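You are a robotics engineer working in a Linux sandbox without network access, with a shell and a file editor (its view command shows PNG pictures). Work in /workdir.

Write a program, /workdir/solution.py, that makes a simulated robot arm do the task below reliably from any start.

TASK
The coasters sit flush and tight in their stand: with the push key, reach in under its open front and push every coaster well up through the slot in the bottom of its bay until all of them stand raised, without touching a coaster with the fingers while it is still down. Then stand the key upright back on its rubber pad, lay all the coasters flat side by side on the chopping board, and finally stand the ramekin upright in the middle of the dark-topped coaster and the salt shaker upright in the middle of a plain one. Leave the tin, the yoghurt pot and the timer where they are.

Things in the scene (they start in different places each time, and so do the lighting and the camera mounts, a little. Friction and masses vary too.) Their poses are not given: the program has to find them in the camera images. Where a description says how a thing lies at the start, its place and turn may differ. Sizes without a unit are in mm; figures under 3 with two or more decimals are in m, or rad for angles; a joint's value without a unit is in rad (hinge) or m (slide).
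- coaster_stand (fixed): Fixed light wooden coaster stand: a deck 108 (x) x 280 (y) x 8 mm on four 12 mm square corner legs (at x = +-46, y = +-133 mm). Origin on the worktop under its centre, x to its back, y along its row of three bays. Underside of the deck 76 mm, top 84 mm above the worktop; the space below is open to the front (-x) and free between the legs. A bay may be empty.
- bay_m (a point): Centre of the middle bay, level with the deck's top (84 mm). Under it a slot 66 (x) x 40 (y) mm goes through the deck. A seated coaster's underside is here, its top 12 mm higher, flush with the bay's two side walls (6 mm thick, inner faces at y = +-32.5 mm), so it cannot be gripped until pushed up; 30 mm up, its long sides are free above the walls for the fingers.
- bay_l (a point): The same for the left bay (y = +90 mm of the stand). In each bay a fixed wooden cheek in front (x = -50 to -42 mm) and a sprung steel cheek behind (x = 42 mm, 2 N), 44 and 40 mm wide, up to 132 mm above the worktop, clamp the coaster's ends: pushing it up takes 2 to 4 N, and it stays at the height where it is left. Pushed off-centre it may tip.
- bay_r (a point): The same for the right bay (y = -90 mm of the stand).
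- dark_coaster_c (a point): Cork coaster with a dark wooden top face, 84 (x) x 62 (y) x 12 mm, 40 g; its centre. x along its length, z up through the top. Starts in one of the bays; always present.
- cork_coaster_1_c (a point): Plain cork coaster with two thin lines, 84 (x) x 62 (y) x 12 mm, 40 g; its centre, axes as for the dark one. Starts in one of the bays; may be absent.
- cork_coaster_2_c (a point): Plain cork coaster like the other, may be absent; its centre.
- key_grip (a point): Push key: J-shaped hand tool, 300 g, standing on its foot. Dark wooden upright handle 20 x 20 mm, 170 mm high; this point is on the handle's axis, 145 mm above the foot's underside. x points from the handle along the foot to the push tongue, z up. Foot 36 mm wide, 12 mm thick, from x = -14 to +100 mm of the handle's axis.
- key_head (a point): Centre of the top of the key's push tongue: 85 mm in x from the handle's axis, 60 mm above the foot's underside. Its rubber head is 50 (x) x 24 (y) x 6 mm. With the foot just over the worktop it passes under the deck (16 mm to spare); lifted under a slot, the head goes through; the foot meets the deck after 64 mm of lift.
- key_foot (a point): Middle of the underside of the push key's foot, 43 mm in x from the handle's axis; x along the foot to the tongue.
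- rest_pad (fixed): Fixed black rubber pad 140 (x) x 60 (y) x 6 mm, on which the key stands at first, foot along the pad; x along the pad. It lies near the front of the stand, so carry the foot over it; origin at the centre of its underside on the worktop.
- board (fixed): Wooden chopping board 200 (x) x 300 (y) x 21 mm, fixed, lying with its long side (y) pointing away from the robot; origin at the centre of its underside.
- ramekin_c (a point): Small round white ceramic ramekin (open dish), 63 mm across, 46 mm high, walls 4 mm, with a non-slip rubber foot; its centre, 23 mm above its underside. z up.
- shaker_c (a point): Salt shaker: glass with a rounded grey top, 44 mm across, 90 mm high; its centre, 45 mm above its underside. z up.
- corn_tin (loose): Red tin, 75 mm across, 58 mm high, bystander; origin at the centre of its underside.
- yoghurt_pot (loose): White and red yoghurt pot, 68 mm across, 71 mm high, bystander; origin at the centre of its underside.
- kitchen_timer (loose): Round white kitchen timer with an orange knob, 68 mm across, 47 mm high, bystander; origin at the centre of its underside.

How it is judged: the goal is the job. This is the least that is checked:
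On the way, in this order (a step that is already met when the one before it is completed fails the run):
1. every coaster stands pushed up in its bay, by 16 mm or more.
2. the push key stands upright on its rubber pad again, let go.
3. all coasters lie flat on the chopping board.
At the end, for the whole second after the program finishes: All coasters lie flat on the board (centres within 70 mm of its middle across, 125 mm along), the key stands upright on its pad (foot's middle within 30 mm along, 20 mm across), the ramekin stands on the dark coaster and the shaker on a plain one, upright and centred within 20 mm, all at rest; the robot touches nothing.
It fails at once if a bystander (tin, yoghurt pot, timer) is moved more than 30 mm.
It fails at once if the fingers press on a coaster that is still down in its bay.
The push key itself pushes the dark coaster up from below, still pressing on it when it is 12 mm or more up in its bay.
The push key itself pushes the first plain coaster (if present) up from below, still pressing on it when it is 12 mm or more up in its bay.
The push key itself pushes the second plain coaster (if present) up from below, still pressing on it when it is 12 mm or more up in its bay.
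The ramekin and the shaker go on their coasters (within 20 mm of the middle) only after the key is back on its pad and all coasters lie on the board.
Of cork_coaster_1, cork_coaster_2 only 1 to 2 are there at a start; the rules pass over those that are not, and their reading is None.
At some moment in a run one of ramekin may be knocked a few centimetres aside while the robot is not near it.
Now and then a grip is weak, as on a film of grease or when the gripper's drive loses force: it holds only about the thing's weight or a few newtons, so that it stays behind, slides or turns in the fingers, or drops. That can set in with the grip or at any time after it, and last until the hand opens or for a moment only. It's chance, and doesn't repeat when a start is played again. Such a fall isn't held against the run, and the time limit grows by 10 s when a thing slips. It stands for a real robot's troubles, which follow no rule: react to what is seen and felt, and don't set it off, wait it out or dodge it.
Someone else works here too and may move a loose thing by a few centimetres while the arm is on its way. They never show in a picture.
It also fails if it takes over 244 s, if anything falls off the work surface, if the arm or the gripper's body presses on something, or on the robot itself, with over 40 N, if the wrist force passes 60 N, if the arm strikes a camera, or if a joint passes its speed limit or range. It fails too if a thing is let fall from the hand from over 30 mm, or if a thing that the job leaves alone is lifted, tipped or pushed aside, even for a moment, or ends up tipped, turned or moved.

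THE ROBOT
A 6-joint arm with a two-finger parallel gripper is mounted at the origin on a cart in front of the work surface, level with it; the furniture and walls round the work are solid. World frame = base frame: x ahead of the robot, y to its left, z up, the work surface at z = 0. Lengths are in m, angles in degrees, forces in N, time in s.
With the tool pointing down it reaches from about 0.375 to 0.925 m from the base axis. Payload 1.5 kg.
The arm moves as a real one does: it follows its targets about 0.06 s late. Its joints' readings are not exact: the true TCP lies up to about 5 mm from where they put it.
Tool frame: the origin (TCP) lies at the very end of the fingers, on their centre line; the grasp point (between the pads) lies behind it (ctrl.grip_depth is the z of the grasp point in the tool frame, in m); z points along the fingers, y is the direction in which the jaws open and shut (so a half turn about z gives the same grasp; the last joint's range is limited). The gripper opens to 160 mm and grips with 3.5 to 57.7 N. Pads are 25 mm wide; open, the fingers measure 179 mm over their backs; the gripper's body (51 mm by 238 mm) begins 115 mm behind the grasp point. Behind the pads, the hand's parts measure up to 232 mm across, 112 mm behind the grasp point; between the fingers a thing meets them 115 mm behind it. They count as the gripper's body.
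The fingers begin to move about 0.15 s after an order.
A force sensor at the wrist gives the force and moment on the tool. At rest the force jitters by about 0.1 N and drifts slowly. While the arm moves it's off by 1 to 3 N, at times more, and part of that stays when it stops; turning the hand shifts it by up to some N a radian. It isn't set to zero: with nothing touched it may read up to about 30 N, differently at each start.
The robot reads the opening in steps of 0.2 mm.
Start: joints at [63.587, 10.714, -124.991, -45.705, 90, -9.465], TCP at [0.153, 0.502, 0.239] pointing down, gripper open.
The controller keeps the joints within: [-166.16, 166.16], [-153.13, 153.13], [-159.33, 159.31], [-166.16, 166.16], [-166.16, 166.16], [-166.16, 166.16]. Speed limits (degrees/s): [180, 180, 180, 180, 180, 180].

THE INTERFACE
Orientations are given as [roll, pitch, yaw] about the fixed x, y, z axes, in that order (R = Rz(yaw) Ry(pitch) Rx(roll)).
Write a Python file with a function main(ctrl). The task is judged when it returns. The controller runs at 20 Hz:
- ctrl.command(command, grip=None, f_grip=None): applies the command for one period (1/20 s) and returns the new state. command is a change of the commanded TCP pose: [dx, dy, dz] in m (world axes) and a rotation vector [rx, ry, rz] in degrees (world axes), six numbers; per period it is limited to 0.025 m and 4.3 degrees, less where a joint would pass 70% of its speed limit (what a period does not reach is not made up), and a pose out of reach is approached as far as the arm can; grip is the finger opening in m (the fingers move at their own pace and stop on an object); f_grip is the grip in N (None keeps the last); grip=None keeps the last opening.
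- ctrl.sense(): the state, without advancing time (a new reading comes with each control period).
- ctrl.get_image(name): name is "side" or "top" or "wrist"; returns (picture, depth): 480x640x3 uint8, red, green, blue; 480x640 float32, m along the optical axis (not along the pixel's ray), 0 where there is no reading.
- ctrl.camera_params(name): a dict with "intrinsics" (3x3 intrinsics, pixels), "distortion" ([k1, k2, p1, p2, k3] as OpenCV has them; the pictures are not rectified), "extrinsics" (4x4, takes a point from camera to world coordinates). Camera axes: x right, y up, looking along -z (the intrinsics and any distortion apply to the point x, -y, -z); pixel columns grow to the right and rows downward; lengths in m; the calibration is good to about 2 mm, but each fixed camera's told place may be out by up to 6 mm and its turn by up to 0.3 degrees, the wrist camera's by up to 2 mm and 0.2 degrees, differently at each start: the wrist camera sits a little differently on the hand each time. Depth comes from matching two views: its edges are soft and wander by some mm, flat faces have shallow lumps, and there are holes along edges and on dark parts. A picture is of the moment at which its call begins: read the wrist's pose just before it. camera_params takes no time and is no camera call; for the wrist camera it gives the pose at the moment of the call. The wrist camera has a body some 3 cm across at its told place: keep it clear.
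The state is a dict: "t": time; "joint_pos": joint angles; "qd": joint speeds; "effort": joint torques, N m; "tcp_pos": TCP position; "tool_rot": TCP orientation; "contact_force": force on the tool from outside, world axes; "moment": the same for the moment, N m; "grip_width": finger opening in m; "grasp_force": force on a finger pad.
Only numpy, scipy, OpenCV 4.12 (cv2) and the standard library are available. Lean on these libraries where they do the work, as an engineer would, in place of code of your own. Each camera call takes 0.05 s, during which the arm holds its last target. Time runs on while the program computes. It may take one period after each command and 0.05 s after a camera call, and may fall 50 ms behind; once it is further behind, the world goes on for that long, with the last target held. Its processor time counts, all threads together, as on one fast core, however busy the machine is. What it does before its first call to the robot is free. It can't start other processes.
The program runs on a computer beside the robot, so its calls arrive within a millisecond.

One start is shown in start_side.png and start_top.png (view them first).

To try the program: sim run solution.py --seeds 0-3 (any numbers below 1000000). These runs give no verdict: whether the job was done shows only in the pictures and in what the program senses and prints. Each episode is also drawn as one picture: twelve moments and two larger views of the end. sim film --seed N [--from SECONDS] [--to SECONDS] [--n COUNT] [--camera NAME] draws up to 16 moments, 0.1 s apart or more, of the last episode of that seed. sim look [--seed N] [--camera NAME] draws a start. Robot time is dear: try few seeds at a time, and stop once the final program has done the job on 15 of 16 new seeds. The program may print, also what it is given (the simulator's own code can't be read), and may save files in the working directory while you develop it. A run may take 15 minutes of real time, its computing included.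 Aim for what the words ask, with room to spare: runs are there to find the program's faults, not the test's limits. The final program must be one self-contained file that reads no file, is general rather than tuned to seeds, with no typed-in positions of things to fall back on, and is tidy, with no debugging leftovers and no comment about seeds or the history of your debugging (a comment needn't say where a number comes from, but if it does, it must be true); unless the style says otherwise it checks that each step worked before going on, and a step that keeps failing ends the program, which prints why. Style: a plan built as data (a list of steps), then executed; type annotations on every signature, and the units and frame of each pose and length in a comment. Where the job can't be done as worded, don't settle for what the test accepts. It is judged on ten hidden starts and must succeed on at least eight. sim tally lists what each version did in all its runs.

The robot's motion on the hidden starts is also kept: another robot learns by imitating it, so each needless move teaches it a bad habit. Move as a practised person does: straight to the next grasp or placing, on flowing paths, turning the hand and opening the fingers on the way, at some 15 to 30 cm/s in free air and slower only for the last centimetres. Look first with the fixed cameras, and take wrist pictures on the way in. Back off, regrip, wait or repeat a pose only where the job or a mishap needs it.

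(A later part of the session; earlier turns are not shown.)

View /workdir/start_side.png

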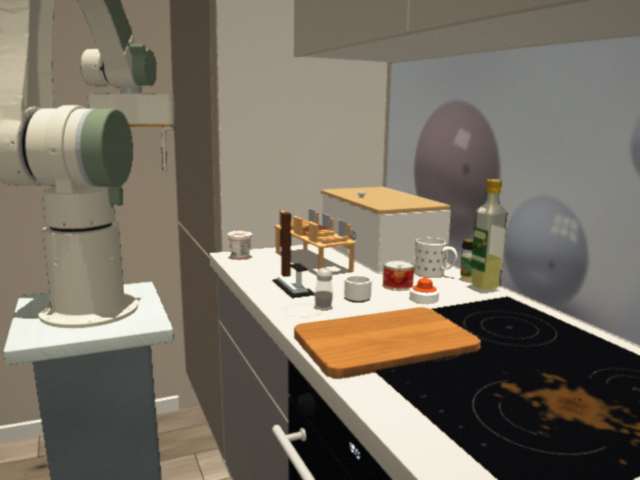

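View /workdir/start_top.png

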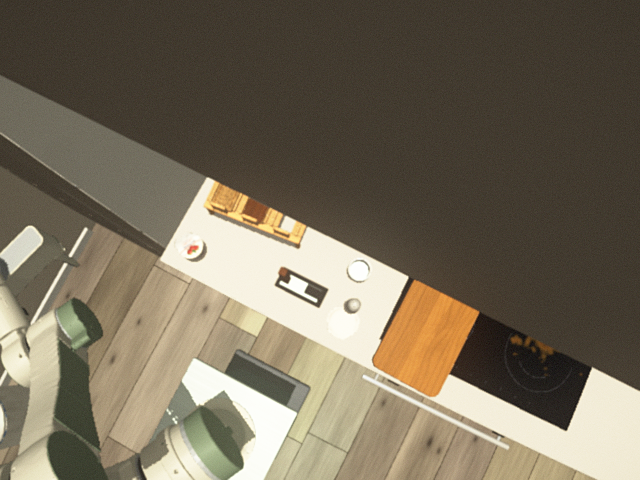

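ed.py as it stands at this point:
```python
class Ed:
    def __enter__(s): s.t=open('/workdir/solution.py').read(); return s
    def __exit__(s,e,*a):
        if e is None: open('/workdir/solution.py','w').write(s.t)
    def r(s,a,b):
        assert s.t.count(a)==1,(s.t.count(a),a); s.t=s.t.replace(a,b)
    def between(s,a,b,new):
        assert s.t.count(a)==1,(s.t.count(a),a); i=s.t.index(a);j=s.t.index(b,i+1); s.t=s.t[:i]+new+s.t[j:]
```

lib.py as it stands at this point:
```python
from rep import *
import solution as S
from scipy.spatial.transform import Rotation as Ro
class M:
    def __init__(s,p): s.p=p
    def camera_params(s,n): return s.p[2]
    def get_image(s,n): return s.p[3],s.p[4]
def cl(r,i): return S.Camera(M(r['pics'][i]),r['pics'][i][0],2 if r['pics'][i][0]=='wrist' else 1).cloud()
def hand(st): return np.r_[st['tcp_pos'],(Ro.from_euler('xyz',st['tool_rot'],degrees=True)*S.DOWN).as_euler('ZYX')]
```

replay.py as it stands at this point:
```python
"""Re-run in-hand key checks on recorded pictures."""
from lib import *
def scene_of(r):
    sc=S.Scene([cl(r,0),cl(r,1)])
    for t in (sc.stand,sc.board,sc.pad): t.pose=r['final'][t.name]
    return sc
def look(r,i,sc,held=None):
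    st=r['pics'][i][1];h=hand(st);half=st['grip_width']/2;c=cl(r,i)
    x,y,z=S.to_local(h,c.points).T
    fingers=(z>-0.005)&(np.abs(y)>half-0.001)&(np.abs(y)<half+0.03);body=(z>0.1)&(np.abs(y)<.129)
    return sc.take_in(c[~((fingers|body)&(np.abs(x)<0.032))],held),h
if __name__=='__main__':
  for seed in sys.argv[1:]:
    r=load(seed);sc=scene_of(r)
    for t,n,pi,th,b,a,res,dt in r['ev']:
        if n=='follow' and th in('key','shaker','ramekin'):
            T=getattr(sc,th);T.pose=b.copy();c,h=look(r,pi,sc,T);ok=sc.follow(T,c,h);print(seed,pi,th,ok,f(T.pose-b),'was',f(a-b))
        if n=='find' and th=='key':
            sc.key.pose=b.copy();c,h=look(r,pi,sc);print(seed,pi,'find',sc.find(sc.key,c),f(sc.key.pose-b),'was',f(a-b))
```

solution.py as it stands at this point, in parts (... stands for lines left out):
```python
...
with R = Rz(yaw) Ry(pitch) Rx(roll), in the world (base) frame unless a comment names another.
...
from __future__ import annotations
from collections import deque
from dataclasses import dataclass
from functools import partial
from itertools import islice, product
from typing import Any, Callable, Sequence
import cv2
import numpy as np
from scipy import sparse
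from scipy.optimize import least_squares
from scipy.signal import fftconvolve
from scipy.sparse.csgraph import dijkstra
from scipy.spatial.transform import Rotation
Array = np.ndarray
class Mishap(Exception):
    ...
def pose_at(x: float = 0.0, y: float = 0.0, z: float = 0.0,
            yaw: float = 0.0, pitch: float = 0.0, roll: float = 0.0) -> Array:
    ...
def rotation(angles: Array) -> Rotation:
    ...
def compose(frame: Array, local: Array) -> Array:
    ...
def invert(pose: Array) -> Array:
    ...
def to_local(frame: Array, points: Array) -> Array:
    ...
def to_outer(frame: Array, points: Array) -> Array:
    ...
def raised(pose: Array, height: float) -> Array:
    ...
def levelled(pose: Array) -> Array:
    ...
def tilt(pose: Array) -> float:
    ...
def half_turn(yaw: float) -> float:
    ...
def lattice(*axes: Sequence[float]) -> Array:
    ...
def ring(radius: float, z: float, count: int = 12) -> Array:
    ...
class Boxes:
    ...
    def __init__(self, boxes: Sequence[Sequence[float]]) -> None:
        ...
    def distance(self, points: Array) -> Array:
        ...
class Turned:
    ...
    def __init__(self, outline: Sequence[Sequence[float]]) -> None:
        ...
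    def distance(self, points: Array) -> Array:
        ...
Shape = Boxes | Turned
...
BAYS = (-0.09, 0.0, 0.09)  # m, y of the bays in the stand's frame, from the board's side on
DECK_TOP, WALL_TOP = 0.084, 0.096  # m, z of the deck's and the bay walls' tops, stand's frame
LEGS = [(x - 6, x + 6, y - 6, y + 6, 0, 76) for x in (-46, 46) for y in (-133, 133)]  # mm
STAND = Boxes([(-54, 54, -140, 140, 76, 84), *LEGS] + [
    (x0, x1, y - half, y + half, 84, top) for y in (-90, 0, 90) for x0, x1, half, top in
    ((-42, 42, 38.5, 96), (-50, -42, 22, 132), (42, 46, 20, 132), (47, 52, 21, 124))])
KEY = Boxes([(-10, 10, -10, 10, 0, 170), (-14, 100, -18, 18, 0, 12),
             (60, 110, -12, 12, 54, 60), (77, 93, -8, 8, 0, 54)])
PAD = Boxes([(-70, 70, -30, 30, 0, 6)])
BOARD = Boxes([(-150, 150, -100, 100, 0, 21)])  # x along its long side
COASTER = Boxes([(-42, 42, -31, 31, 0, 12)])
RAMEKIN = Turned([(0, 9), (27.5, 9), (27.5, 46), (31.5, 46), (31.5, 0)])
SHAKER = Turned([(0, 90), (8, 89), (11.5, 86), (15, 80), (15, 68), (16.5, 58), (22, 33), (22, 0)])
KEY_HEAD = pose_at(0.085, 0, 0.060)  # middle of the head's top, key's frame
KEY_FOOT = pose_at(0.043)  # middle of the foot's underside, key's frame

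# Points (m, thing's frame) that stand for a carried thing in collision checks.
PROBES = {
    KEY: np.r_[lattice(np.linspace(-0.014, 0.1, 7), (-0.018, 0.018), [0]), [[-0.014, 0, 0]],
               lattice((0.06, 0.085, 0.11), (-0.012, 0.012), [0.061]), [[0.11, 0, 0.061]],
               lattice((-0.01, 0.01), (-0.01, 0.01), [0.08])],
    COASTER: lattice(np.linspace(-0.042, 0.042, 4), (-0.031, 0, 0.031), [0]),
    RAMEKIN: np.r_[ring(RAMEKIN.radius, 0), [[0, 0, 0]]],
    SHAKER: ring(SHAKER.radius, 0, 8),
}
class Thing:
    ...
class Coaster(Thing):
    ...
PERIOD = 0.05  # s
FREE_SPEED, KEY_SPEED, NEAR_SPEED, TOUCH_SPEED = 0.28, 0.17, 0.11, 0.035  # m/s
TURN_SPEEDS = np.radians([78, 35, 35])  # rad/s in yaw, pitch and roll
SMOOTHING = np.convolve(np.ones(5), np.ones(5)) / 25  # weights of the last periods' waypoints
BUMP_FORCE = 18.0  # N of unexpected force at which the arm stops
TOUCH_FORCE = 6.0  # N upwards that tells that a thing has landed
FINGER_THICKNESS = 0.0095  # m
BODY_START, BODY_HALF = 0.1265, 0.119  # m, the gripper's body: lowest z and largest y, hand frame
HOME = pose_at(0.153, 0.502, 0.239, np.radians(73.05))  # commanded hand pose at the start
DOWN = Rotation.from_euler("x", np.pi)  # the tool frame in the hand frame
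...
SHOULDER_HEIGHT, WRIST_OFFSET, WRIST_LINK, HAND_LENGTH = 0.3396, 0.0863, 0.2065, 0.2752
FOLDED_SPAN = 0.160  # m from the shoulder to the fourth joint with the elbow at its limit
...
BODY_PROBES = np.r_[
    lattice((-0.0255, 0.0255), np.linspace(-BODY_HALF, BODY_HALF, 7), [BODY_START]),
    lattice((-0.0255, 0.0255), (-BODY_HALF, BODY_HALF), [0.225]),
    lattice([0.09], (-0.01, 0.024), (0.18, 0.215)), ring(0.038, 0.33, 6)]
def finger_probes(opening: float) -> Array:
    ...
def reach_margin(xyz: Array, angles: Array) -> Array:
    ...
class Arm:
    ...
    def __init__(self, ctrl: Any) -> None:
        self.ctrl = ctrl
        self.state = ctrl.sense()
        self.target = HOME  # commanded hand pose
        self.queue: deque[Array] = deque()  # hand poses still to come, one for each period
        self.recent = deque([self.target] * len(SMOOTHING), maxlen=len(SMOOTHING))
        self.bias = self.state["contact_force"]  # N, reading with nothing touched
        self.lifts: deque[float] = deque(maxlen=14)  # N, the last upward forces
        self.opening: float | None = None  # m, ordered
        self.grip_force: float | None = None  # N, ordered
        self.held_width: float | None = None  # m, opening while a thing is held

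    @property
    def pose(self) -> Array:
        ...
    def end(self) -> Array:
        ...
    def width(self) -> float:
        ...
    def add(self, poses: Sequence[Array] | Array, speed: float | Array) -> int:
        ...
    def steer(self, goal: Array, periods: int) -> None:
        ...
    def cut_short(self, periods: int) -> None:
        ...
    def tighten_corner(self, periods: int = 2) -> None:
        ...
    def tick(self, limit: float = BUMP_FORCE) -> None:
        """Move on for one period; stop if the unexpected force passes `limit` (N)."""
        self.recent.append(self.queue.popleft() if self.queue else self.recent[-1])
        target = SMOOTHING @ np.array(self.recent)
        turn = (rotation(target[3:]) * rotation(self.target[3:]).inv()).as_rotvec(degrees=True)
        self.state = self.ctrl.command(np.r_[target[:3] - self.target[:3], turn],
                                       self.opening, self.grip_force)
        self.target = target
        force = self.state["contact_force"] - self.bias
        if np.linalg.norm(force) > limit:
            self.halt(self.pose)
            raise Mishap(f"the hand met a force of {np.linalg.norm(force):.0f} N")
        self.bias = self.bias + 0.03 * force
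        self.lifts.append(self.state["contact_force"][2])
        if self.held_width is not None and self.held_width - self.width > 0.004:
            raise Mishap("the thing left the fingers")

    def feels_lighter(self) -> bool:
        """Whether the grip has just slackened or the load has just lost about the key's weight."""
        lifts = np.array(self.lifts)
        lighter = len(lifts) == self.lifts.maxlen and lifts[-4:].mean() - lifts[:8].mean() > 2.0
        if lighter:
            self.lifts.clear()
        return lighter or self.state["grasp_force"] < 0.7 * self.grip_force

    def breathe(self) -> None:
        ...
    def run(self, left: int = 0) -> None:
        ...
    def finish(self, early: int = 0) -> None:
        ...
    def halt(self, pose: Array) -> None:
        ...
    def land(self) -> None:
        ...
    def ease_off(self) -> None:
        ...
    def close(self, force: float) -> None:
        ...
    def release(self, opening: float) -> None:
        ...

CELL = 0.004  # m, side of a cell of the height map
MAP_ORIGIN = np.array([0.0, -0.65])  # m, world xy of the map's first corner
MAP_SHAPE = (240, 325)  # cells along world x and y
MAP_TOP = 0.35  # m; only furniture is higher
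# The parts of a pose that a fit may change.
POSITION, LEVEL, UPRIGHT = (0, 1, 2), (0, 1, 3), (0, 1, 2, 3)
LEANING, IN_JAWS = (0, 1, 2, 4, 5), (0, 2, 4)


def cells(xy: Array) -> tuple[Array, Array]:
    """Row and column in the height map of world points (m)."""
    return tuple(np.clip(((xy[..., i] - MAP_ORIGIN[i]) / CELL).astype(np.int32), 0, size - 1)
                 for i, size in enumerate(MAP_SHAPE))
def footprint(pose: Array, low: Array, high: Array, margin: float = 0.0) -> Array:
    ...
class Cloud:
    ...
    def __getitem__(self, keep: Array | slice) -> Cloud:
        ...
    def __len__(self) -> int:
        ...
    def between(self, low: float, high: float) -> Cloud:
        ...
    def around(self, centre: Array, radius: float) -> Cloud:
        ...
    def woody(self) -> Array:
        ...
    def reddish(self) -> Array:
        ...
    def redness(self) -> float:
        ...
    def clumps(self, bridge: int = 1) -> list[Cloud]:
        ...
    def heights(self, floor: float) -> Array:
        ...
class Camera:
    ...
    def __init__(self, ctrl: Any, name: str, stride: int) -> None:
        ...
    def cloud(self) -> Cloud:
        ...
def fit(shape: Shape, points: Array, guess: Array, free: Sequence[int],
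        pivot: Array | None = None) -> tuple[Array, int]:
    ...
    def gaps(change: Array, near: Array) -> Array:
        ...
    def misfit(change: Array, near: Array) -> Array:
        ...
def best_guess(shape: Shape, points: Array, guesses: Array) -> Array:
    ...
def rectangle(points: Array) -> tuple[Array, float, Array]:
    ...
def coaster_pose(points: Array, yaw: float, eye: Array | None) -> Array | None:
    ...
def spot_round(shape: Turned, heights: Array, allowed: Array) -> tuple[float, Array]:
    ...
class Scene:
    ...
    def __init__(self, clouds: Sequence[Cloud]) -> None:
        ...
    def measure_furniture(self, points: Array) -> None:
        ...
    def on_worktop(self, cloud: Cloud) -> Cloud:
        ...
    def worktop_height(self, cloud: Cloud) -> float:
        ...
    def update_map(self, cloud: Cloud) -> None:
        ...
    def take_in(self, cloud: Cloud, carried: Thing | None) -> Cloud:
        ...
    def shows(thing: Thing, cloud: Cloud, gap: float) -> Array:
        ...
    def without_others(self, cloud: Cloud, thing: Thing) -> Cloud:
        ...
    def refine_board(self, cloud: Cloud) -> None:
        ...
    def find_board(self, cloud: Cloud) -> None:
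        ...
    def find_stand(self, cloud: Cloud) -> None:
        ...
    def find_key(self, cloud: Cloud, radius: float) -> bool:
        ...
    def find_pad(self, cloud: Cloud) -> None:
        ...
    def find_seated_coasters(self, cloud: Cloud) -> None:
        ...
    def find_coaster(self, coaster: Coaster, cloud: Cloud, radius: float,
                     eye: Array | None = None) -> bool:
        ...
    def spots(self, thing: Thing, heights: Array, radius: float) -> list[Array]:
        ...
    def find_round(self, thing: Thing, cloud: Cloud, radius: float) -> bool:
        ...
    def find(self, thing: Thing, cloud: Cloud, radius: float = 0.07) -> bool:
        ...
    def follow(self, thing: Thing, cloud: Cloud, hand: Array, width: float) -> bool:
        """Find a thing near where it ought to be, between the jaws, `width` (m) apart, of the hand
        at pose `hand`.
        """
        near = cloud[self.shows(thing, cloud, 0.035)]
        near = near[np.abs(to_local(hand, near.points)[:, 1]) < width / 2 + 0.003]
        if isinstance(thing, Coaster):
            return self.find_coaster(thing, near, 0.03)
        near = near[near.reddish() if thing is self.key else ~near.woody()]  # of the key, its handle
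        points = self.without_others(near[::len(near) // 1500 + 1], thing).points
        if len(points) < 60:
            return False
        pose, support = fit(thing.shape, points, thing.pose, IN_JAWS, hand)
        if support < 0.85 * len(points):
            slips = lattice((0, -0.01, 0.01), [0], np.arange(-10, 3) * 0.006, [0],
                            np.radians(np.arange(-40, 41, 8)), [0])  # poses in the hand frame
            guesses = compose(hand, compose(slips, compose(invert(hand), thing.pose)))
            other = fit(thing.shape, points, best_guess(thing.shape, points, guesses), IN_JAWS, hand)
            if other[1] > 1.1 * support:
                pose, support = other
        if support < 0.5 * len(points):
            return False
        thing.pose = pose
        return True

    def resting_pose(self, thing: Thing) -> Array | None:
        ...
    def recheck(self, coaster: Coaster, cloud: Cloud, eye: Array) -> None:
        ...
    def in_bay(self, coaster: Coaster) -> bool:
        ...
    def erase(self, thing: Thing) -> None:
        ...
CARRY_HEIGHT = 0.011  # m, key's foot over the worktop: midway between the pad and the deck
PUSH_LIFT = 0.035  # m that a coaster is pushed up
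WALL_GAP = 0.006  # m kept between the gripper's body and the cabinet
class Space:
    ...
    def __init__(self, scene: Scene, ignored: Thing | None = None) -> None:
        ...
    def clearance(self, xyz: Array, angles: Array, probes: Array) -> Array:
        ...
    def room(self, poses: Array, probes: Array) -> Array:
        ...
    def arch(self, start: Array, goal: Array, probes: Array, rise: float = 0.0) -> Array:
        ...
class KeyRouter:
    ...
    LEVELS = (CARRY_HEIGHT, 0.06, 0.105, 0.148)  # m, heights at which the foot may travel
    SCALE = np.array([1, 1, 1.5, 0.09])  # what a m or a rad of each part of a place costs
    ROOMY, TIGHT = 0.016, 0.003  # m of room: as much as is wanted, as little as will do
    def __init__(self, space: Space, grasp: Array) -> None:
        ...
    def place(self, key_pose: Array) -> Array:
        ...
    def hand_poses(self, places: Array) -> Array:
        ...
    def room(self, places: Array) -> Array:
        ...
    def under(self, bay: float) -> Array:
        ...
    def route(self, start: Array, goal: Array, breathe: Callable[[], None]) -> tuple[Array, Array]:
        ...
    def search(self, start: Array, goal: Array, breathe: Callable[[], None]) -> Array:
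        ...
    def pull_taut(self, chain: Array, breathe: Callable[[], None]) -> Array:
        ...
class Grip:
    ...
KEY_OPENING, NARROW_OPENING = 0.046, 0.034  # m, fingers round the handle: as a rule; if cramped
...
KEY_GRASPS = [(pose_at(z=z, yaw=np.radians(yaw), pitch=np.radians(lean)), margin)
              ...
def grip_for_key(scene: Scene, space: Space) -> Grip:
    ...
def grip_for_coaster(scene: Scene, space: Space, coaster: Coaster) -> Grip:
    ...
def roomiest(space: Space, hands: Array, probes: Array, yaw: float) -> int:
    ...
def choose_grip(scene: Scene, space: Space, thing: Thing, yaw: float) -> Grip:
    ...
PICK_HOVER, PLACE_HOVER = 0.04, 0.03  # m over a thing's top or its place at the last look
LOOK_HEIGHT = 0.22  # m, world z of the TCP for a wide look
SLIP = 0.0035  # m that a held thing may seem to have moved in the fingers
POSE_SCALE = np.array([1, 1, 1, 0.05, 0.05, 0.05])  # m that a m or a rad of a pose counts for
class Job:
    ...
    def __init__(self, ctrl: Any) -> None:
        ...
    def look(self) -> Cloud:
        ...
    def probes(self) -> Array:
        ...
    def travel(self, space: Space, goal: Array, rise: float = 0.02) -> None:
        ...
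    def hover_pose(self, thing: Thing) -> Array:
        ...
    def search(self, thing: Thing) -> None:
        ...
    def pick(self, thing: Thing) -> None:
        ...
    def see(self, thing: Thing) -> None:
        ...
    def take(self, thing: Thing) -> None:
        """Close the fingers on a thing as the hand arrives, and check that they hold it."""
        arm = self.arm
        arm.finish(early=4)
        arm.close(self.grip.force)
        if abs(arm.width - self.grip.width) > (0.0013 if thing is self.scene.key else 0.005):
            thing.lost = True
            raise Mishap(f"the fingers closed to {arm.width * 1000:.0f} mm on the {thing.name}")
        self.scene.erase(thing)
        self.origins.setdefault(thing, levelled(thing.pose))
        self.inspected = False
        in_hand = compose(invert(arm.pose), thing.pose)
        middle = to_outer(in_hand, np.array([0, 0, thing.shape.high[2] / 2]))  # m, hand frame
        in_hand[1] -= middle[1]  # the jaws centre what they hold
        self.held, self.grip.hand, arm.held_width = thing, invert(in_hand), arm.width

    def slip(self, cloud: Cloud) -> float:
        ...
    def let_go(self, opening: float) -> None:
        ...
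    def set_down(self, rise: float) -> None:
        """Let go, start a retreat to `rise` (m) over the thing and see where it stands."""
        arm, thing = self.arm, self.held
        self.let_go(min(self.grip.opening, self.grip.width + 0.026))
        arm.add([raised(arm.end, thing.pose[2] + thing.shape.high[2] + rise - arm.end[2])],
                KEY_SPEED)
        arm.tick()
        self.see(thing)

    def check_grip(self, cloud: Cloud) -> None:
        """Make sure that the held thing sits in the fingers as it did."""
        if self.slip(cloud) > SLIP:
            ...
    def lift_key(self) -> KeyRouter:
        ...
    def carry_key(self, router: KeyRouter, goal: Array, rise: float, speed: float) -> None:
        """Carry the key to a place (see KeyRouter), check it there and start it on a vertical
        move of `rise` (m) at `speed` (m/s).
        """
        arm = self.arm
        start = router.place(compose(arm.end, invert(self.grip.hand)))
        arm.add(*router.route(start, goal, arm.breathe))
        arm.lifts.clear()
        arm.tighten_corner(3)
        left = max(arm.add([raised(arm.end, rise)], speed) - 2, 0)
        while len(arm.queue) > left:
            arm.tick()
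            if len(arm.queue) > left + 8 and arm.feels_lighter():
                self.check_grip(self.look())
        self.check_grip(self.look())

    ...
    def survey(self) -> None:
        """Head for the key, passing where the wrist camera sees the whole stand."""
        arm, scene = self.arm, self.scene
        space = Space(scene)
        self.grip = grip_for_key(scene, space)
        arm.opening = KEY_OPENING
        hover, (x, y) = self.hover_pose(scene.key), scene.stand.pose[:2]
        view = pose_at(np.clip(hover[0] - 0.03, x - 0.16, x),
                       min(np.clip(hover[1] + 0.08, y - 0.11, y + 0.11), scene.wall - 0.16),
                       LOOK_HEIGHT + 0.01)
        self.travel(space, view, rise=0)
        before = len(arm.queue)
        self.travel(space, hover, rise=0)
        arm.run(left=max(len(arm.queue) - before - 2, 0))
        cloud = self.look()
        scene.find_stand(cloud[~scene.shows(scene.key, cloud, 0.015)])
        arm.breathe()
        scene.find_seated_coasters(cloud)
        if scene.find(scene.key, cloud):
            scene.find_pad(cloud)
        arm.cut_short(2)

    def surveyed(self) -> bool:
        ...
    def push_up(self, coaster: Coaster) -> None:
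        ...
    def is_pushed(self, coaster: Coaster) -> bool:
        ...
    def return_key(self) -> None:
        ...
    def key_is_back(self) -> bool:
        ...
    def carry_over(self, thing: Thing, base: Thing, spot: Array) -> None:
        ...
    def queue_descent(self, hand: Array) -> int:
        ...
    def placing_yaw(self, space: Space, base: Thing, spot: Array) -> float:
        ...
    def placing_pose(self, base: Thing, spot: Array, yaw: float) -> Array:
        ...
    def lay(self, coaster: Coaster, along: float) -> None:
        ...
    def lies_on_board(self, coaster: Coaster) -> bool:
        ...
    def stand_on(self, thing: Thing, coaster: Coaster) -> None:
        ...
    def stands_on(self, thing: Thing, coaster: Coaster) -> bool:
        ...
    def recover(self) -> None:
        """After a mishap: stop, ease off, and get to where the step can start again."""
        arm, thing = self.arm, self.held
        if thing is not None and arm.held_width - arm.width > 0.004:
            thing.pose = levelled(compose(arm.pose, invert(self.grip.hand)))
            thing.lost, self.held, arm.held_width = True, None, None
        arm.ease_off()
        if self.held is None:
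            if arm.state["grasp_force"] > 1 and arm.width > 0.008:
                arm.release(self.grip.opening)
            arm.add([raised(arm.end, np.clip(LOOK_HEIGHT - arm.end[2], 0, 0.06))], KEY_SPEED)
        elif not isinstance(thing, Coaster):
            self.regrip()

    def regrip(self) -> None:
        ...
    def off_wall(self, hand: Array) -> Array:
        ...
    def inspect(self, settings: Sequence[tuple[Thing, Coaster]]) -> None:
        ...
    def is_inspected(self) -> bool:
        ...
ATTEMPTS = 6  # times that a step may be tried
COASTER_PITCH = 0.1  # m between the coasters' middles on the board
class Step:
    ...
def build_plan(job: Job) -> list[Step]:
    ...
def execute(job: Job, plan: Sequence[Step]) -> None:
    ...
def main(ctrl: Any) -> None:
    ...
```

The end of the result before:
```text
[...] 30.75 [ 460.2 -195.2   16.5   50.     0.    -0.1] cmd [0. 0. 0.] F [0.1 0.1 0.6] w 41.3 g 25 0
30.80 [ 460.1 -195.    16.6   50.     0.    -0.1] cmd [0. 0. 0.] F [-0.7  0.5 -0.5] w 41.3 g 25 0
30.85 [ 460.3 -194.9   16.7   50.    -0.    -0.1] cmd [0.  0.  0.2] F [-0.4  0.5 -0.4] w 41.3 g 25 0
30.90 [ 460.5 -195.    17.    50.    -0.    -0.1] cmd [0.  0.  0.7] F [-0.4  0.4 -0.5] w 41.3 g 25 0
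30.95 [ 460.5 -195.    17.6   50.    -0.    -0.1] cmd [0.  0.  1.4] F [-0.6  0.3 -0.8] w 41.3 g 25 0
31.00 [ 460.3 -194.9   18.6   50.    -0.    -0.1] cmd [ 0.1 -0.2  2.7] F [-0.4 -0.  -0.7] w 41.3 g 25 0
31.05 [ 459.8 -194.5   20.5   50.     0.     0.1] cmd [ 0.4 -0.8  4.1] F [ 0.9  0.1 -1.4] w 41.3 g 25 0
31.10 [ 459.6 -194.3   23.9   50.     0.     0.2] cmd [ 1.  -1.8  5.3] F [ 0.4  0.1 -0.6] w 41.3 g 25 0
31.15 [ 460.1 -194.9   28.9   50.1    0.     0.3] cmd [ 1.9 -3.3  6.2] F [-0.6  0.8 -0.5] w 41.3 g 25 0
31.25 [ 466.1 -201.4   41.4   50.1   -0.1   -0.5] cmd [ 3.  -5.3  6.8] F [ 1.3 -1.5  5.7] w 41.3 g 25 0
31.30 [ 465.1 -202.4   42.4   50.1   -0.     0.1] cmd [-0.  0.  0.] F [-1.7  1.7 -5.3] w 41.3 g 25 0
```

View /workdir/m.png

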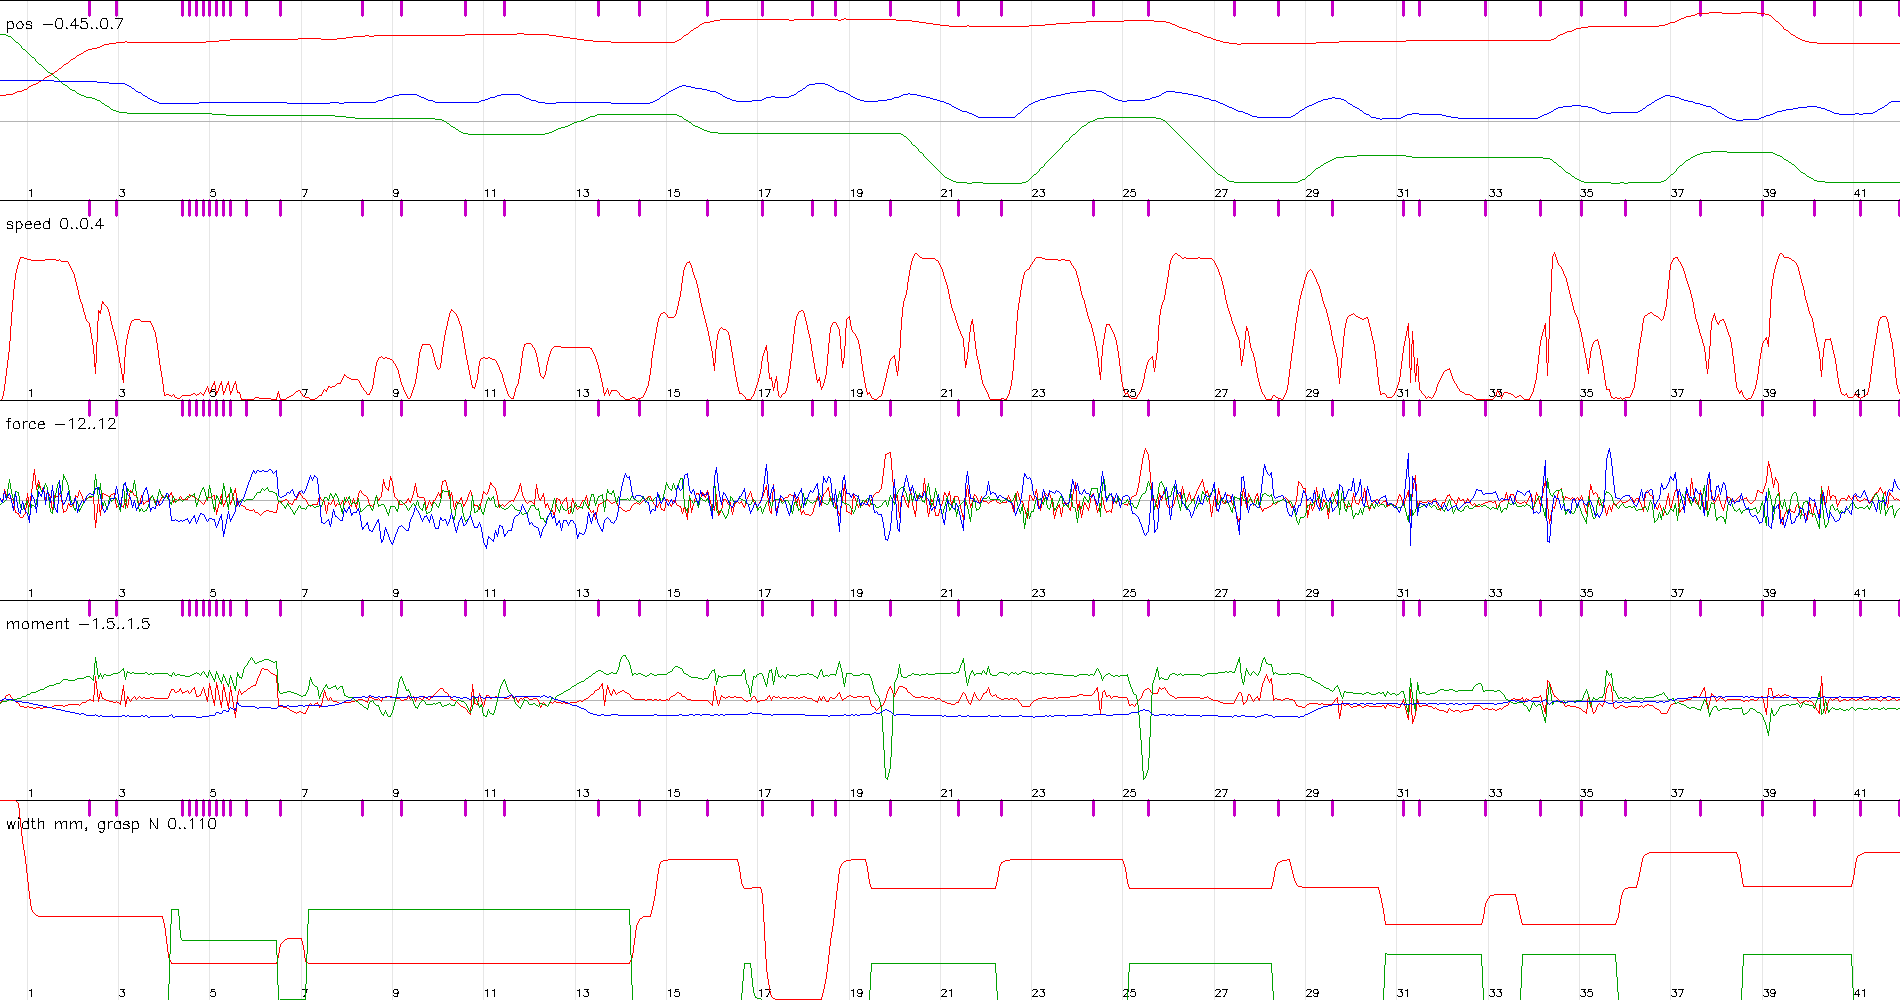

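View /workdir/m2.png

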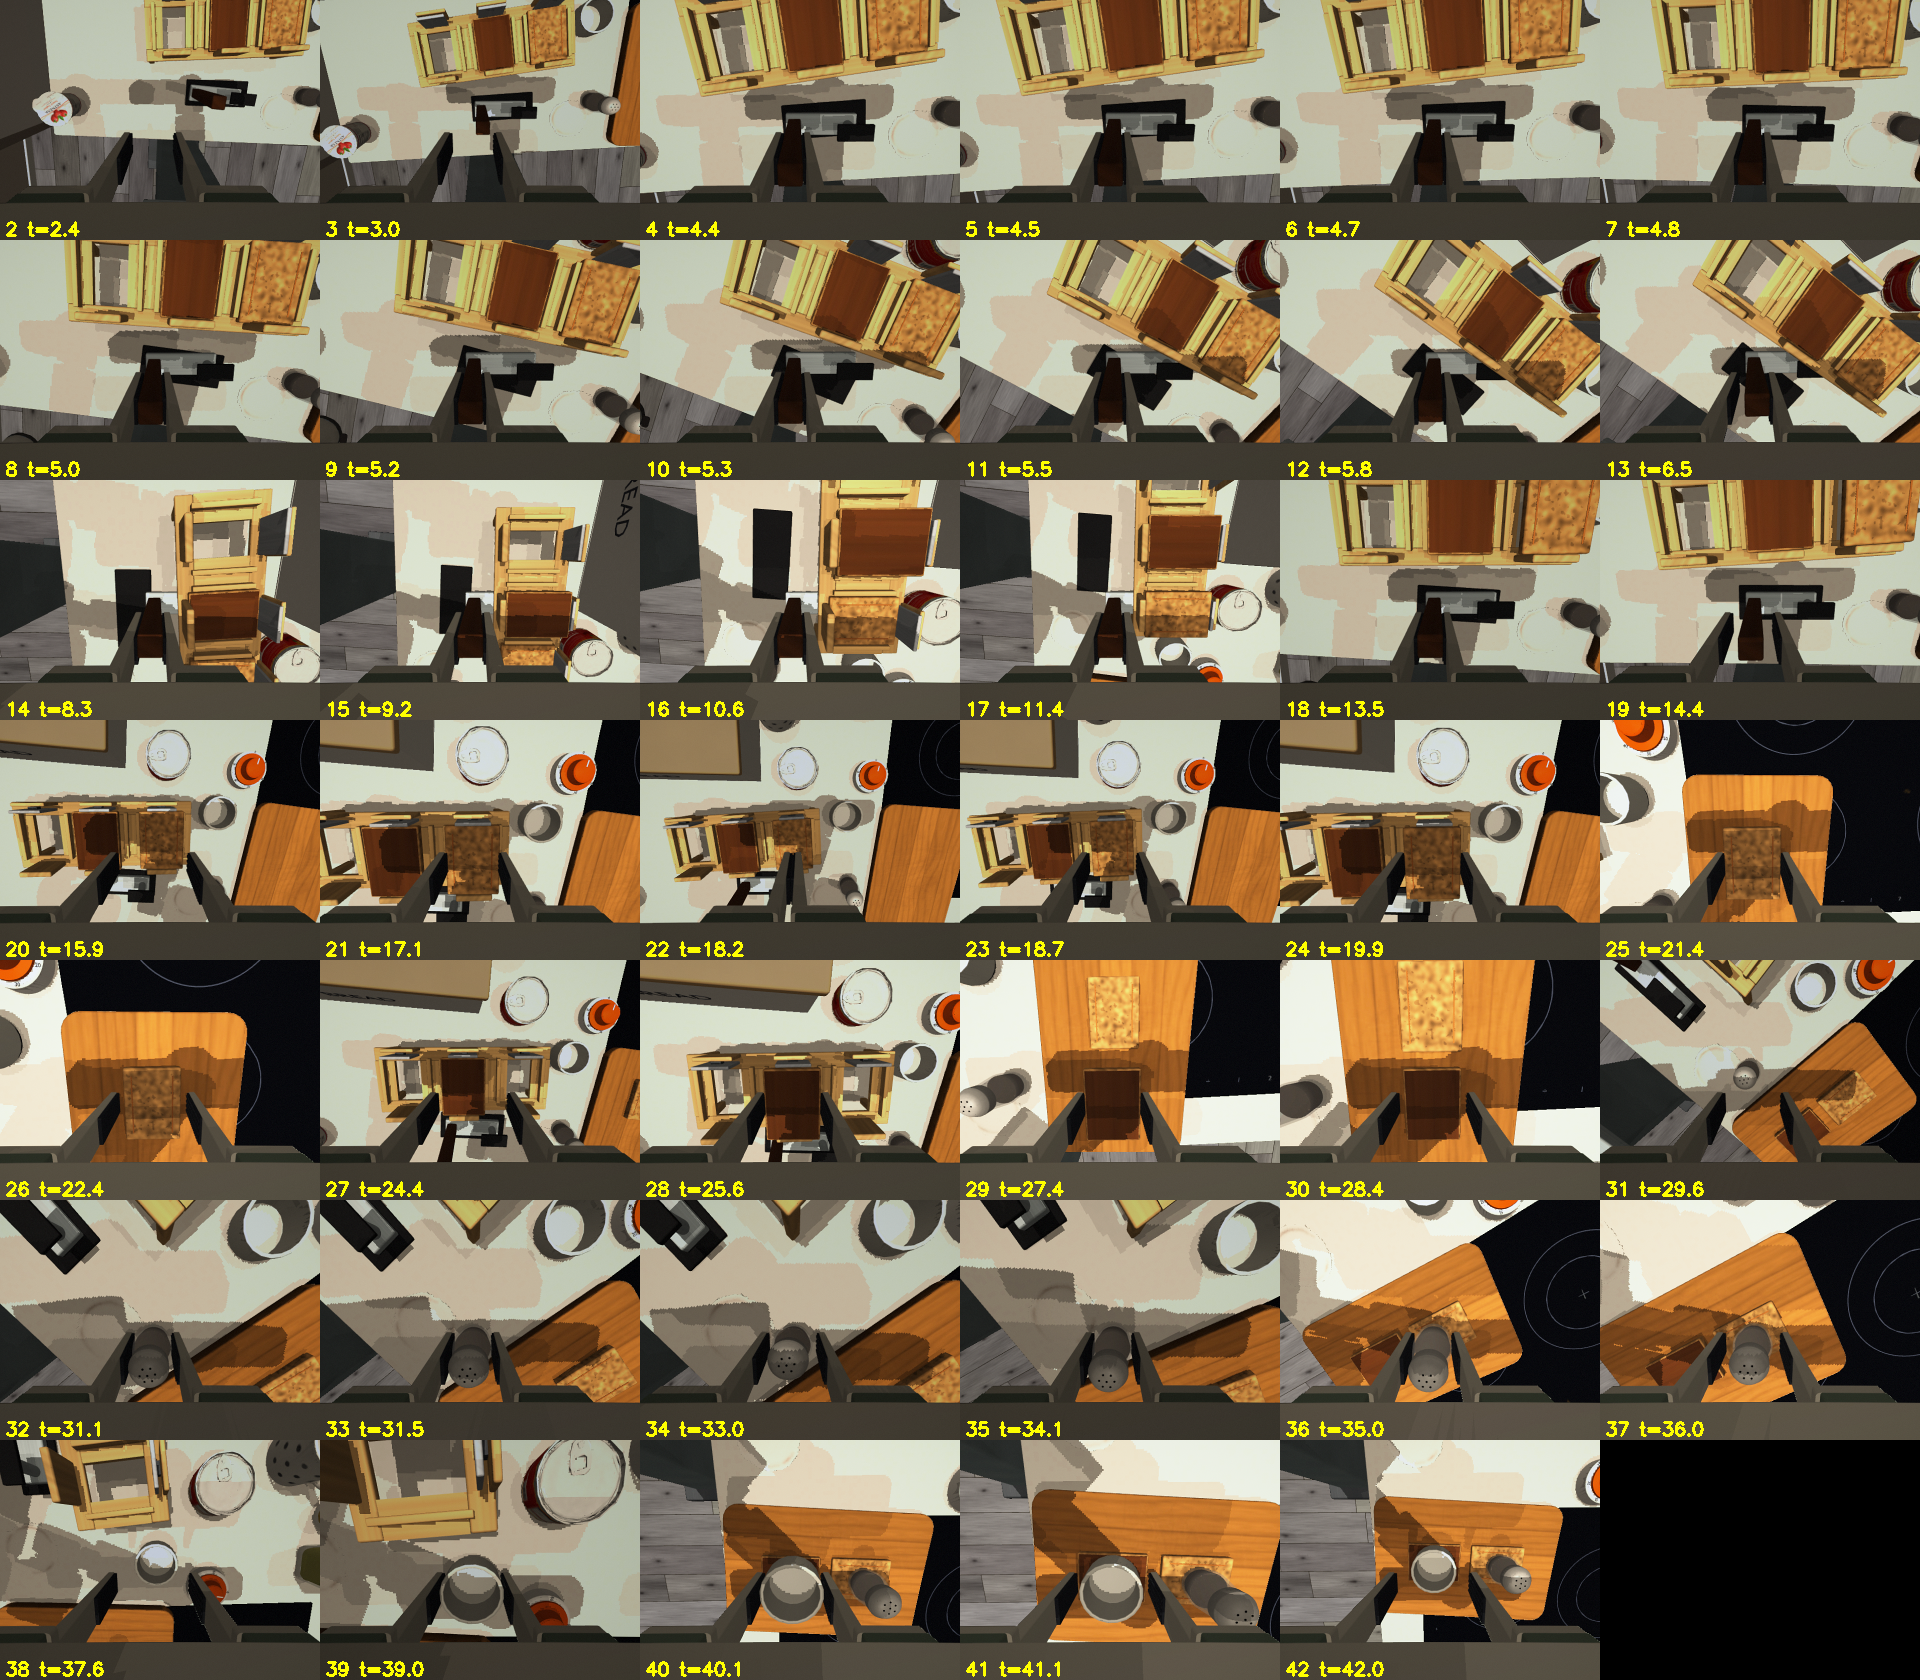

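```bash
cd /workdir && python3 - <<'E'
import sys;sys.path.insert(0,'/workdir')
from ed import Ed
with Ed() as e:
    e.between("SHAKER = Turned(","KEY_HEAD =",'''SHAKER = Turned([(0, 90), (8.5, 89), (12.5, 85.5), (15.5, 79), (15.3, 66), (17, 54), (20.7, 32),
                 (20.7, 2), (22, 0)])
''')
    e.r("LEANING, IN_JAWS = (0, 1, 2, 4, 5), (0, 2, 4)","LEANING, SLIDING, PIVOTING = (0, 1, 2, 4, 5), (0, 2), (0, 2, 4)")
    e.r("        pose, support = fit(thing.shape, points, thing.pose, IN_JAWS, hand)\n",
        "        free = PIVOTING if thing is self.key else SLIDING  # a slight tilt matters only to the key\n        pose, support = fit(thing.shape, points, thing.pose, free, hand)\n")
    e.r("guesses), IN_JAWS, hand)","guesses), PIVOTING, hand)")
    e.r('''        self.held_width: float | None = None  # m, opening while a thing is held
''','''        self.held_width: float | None = None  # m, opening while a thing is held
        self.slack = 0  # periods for which the pads have pressed far less than ordered
''')
    e.r('''        if self.held_width is not None and self.held_width - self.width > 0.004:
            raise Mishap("the thing left the fingers")
''','''        holding = self.held_width is not None
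        weak = holding and self.state["grasp_force"] < 0.8 * self.grip_force
        self.slack = self.slack + 1 if weak else 0
        if holding and self.held_width - self.width > 0.004:
            raise Mishap("the thing left the fingers")
''')
    e.r('''"""Whether the grip has just slackened or the load has just lost about the key's weight."""''','''"""Whether the load has just lost about the key's weight."""''')
    e.r('''        return lighter or self.state["grasp_force"] < 0.7 * self.grip_force
''','''        return lighter
''')
    e.r('''            arm.tick()
            if len(arm.queue) > left + 8 and arm.feels_lighter():
''','''            arm.tick()
            key.pose = compose(arm.pose, invert(self.grip.hand))
            if arm.slack > 2 and self.scene.resting_pose(key) is not None:
                raise Mishap("the grip on the key has gone slack")
            if len(arm.queue) > left + 8 and arm.feels_lighter():
''')
    e.r('''        arm = self.arm
        start = router.place(''','''        arm, key = self.arm, self.scene.key
        start = router.place(''')
    e.r("np.clip(hover[0] - 0.03, x - 0.16, x)","np.clip(hover[0] - 0.03, x - 0.14, x)")
    e.r('''            thing.lost, self.held, arm.held_width = True, None, None
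''','''            thing.lost, self.held = True, None
            arm.opening, arm.held_width = self.grip.opening, None
''')
E
cat > t8.py <<'E'
from lib import *
from replay import scene_of
for seed in sys.argv[1:]:
    r=load(seed);sc=scene_of(r);T=sc.shaker;ref=None
    for t,n,pi,th,b,a,res,dt in r['ev']:
        if th!='shaker' or n not in('find','follow'): continue
        st=r['pics'][pi][1];h=hand(st);half=st['grip_width']/2;c=cl(r,pi);x,y,z=S.to_local(h,c.points).T
        c=sc.take_in(c[~((((z>-0.006)&(np.abs(y)>half-0.0035)&(np.abs(y)<half+0.03))|((z>0.1)&(np.abs(y)<.129)))&(np.abs(x)<0.032))],None)
        if n=='find' and ref is None:
            T.pose=b.copy();sc.find(T,c);ref=T.pose-a
        elif n=='follow':
            T.pose=b+ref;ok=sc.follow(T,c,h,st['grip_width']);print(seed,pi,ok,f(T.pose-b-ref),'was',f(a-b));break
E
python3 t8.py 3 22 7 30 36 8 32 4 5 6 0 1 39
python3 - <<'E'
import sys;sys.path.insert(0,'/workdir')
from lib import *
for seed in '3 22 7 30 36 8 32 4 5 6 0 1 39'.split():
    r=load(seed);F=np.array([c[3]['contact_force'][2] for c in r['cmd']]);w=np.array([c[3]['grip_width'] for c in r['cmd']]);T=np.array([c[3]['t'] for c in r['cmd']])
    pt=[p[1]['t'] for p in r['pics']]
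    print(seed,'key follows',[round(e[0],1) for e in r['ev'] if e[1]=='follow' and e[3]=='key'])
E
```

```text
3 25 True [ 0.2 -0.   1.1 -0.   0.   0. ] was [-4.4  0.3  1.2  0.   4.4  0.3]
22 32 True [-0.3 -0.3  0.3  0.   0.   0. ] was [-2.1 -2.6  0.3 -0.   1.7 -2.1]
7 25 True [ 0.4 -0.5  0.3 -0.   0.  -0. ] was [ 0.  -0.   0.3  0.   0.4  0.4]
30 21 True [-0.5 -0.   0.4 -0.   0.  -0. ] was [-1.7 -0.1  0.4  0.   1.2 -0.1]
36 19 True [-0.2 -0.1  1.2  0.   0.  -0. ] was [ 3.   1.7  1.5 -0.1 -3.2  1.8]
8 25 True [-0.  -0.   0.5 -0.   0.   0. ] was [ 4.5  0.3  0.8 -0.  -4.1  0.2]
32 26 True [-0.   0.   0.5  0.   0.   0. ] was [ 2.4 -2.8  0.6  0.  -2.4 -2.8]
4 26 True [ 0.2 -0.   1.1  0.   0.   0. ] was [ 1.3 -0.1  1.1 -0.  -1.  -0. ]
5 22 True [-0.6  0.   0.8  0.   0.  -0. ] was [-0.5  0.   0.8  0.   0.   0. ]
6 19 True [-0.  -0.   0.3  0.   0.  -0. ] was [ 0.6  0.5  0.5 -0.  -0.5  0.4]
0 29 True [-0.1  0.  -0.1 -0.   0.   0. ] was [-0.6  0.3 -0.1  0.   0.5  0.3]
1 33 True [ 0.1 -0.4  0.6  0.   0.   0. ] was [ 1.  -2.8  0.8  0.  -0.8 -2.3]
39 31 True [ 0.1  0.2  0.8 -0.   0.  -0. ] was [ 0.2  0.6  0.9  0.  -0.1  0.3]
3 key follows [6.0, 6.8, 8.2, 9.0, 10.5, 11.3, 13.6]
22 key follows [4.5, 4.7, 4.8, 5.0, 5.1, 5.2, 5.4, 5.5, 5.8, 6.6, 8.4, 9.2, 10.7, 11.5, 13.6]
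7 key follows [5.6, 6.4, 7.8, 8.6, 10.1, 10.9, 13.6]
30 key follows [6.2, 8.3, 9.5, 10.3, 11.7, 12.5, 17.9]
36 key follows [11.8, 12.6, 14.0, 14.8, 23.4]
8 key follows [7.6, 8.4, 9.9, 10.7, 12.2, 13.0, 16.3]
32 key follows [9.2, 10.0, 11.4, 12.2, 13.8, 14.6, 16.0, 19.6]
4 key follows [5.0, 5.8, 6.6, 8.0, 8.8, 10.3, 11.1, 13.5]
5 key follows [6.0, 7.3, 8.1, 8.4, 9.8, 12.2, 12.9, 15.7]
6 key follows [5.5, 6.3, 7.7, 8.5, 10.7]
0 key follows [7.7, 8.5, 10.0, 10.8, 12.3, 13.1, 16.0]
1 key follows [10.0, 10.8, 12.2, 13.0, 14.5, 15.3, 19.9]
39 key follows [7.4, 8.2, 9.6, 10.4, 11.8, 12.6, 15.6]
```

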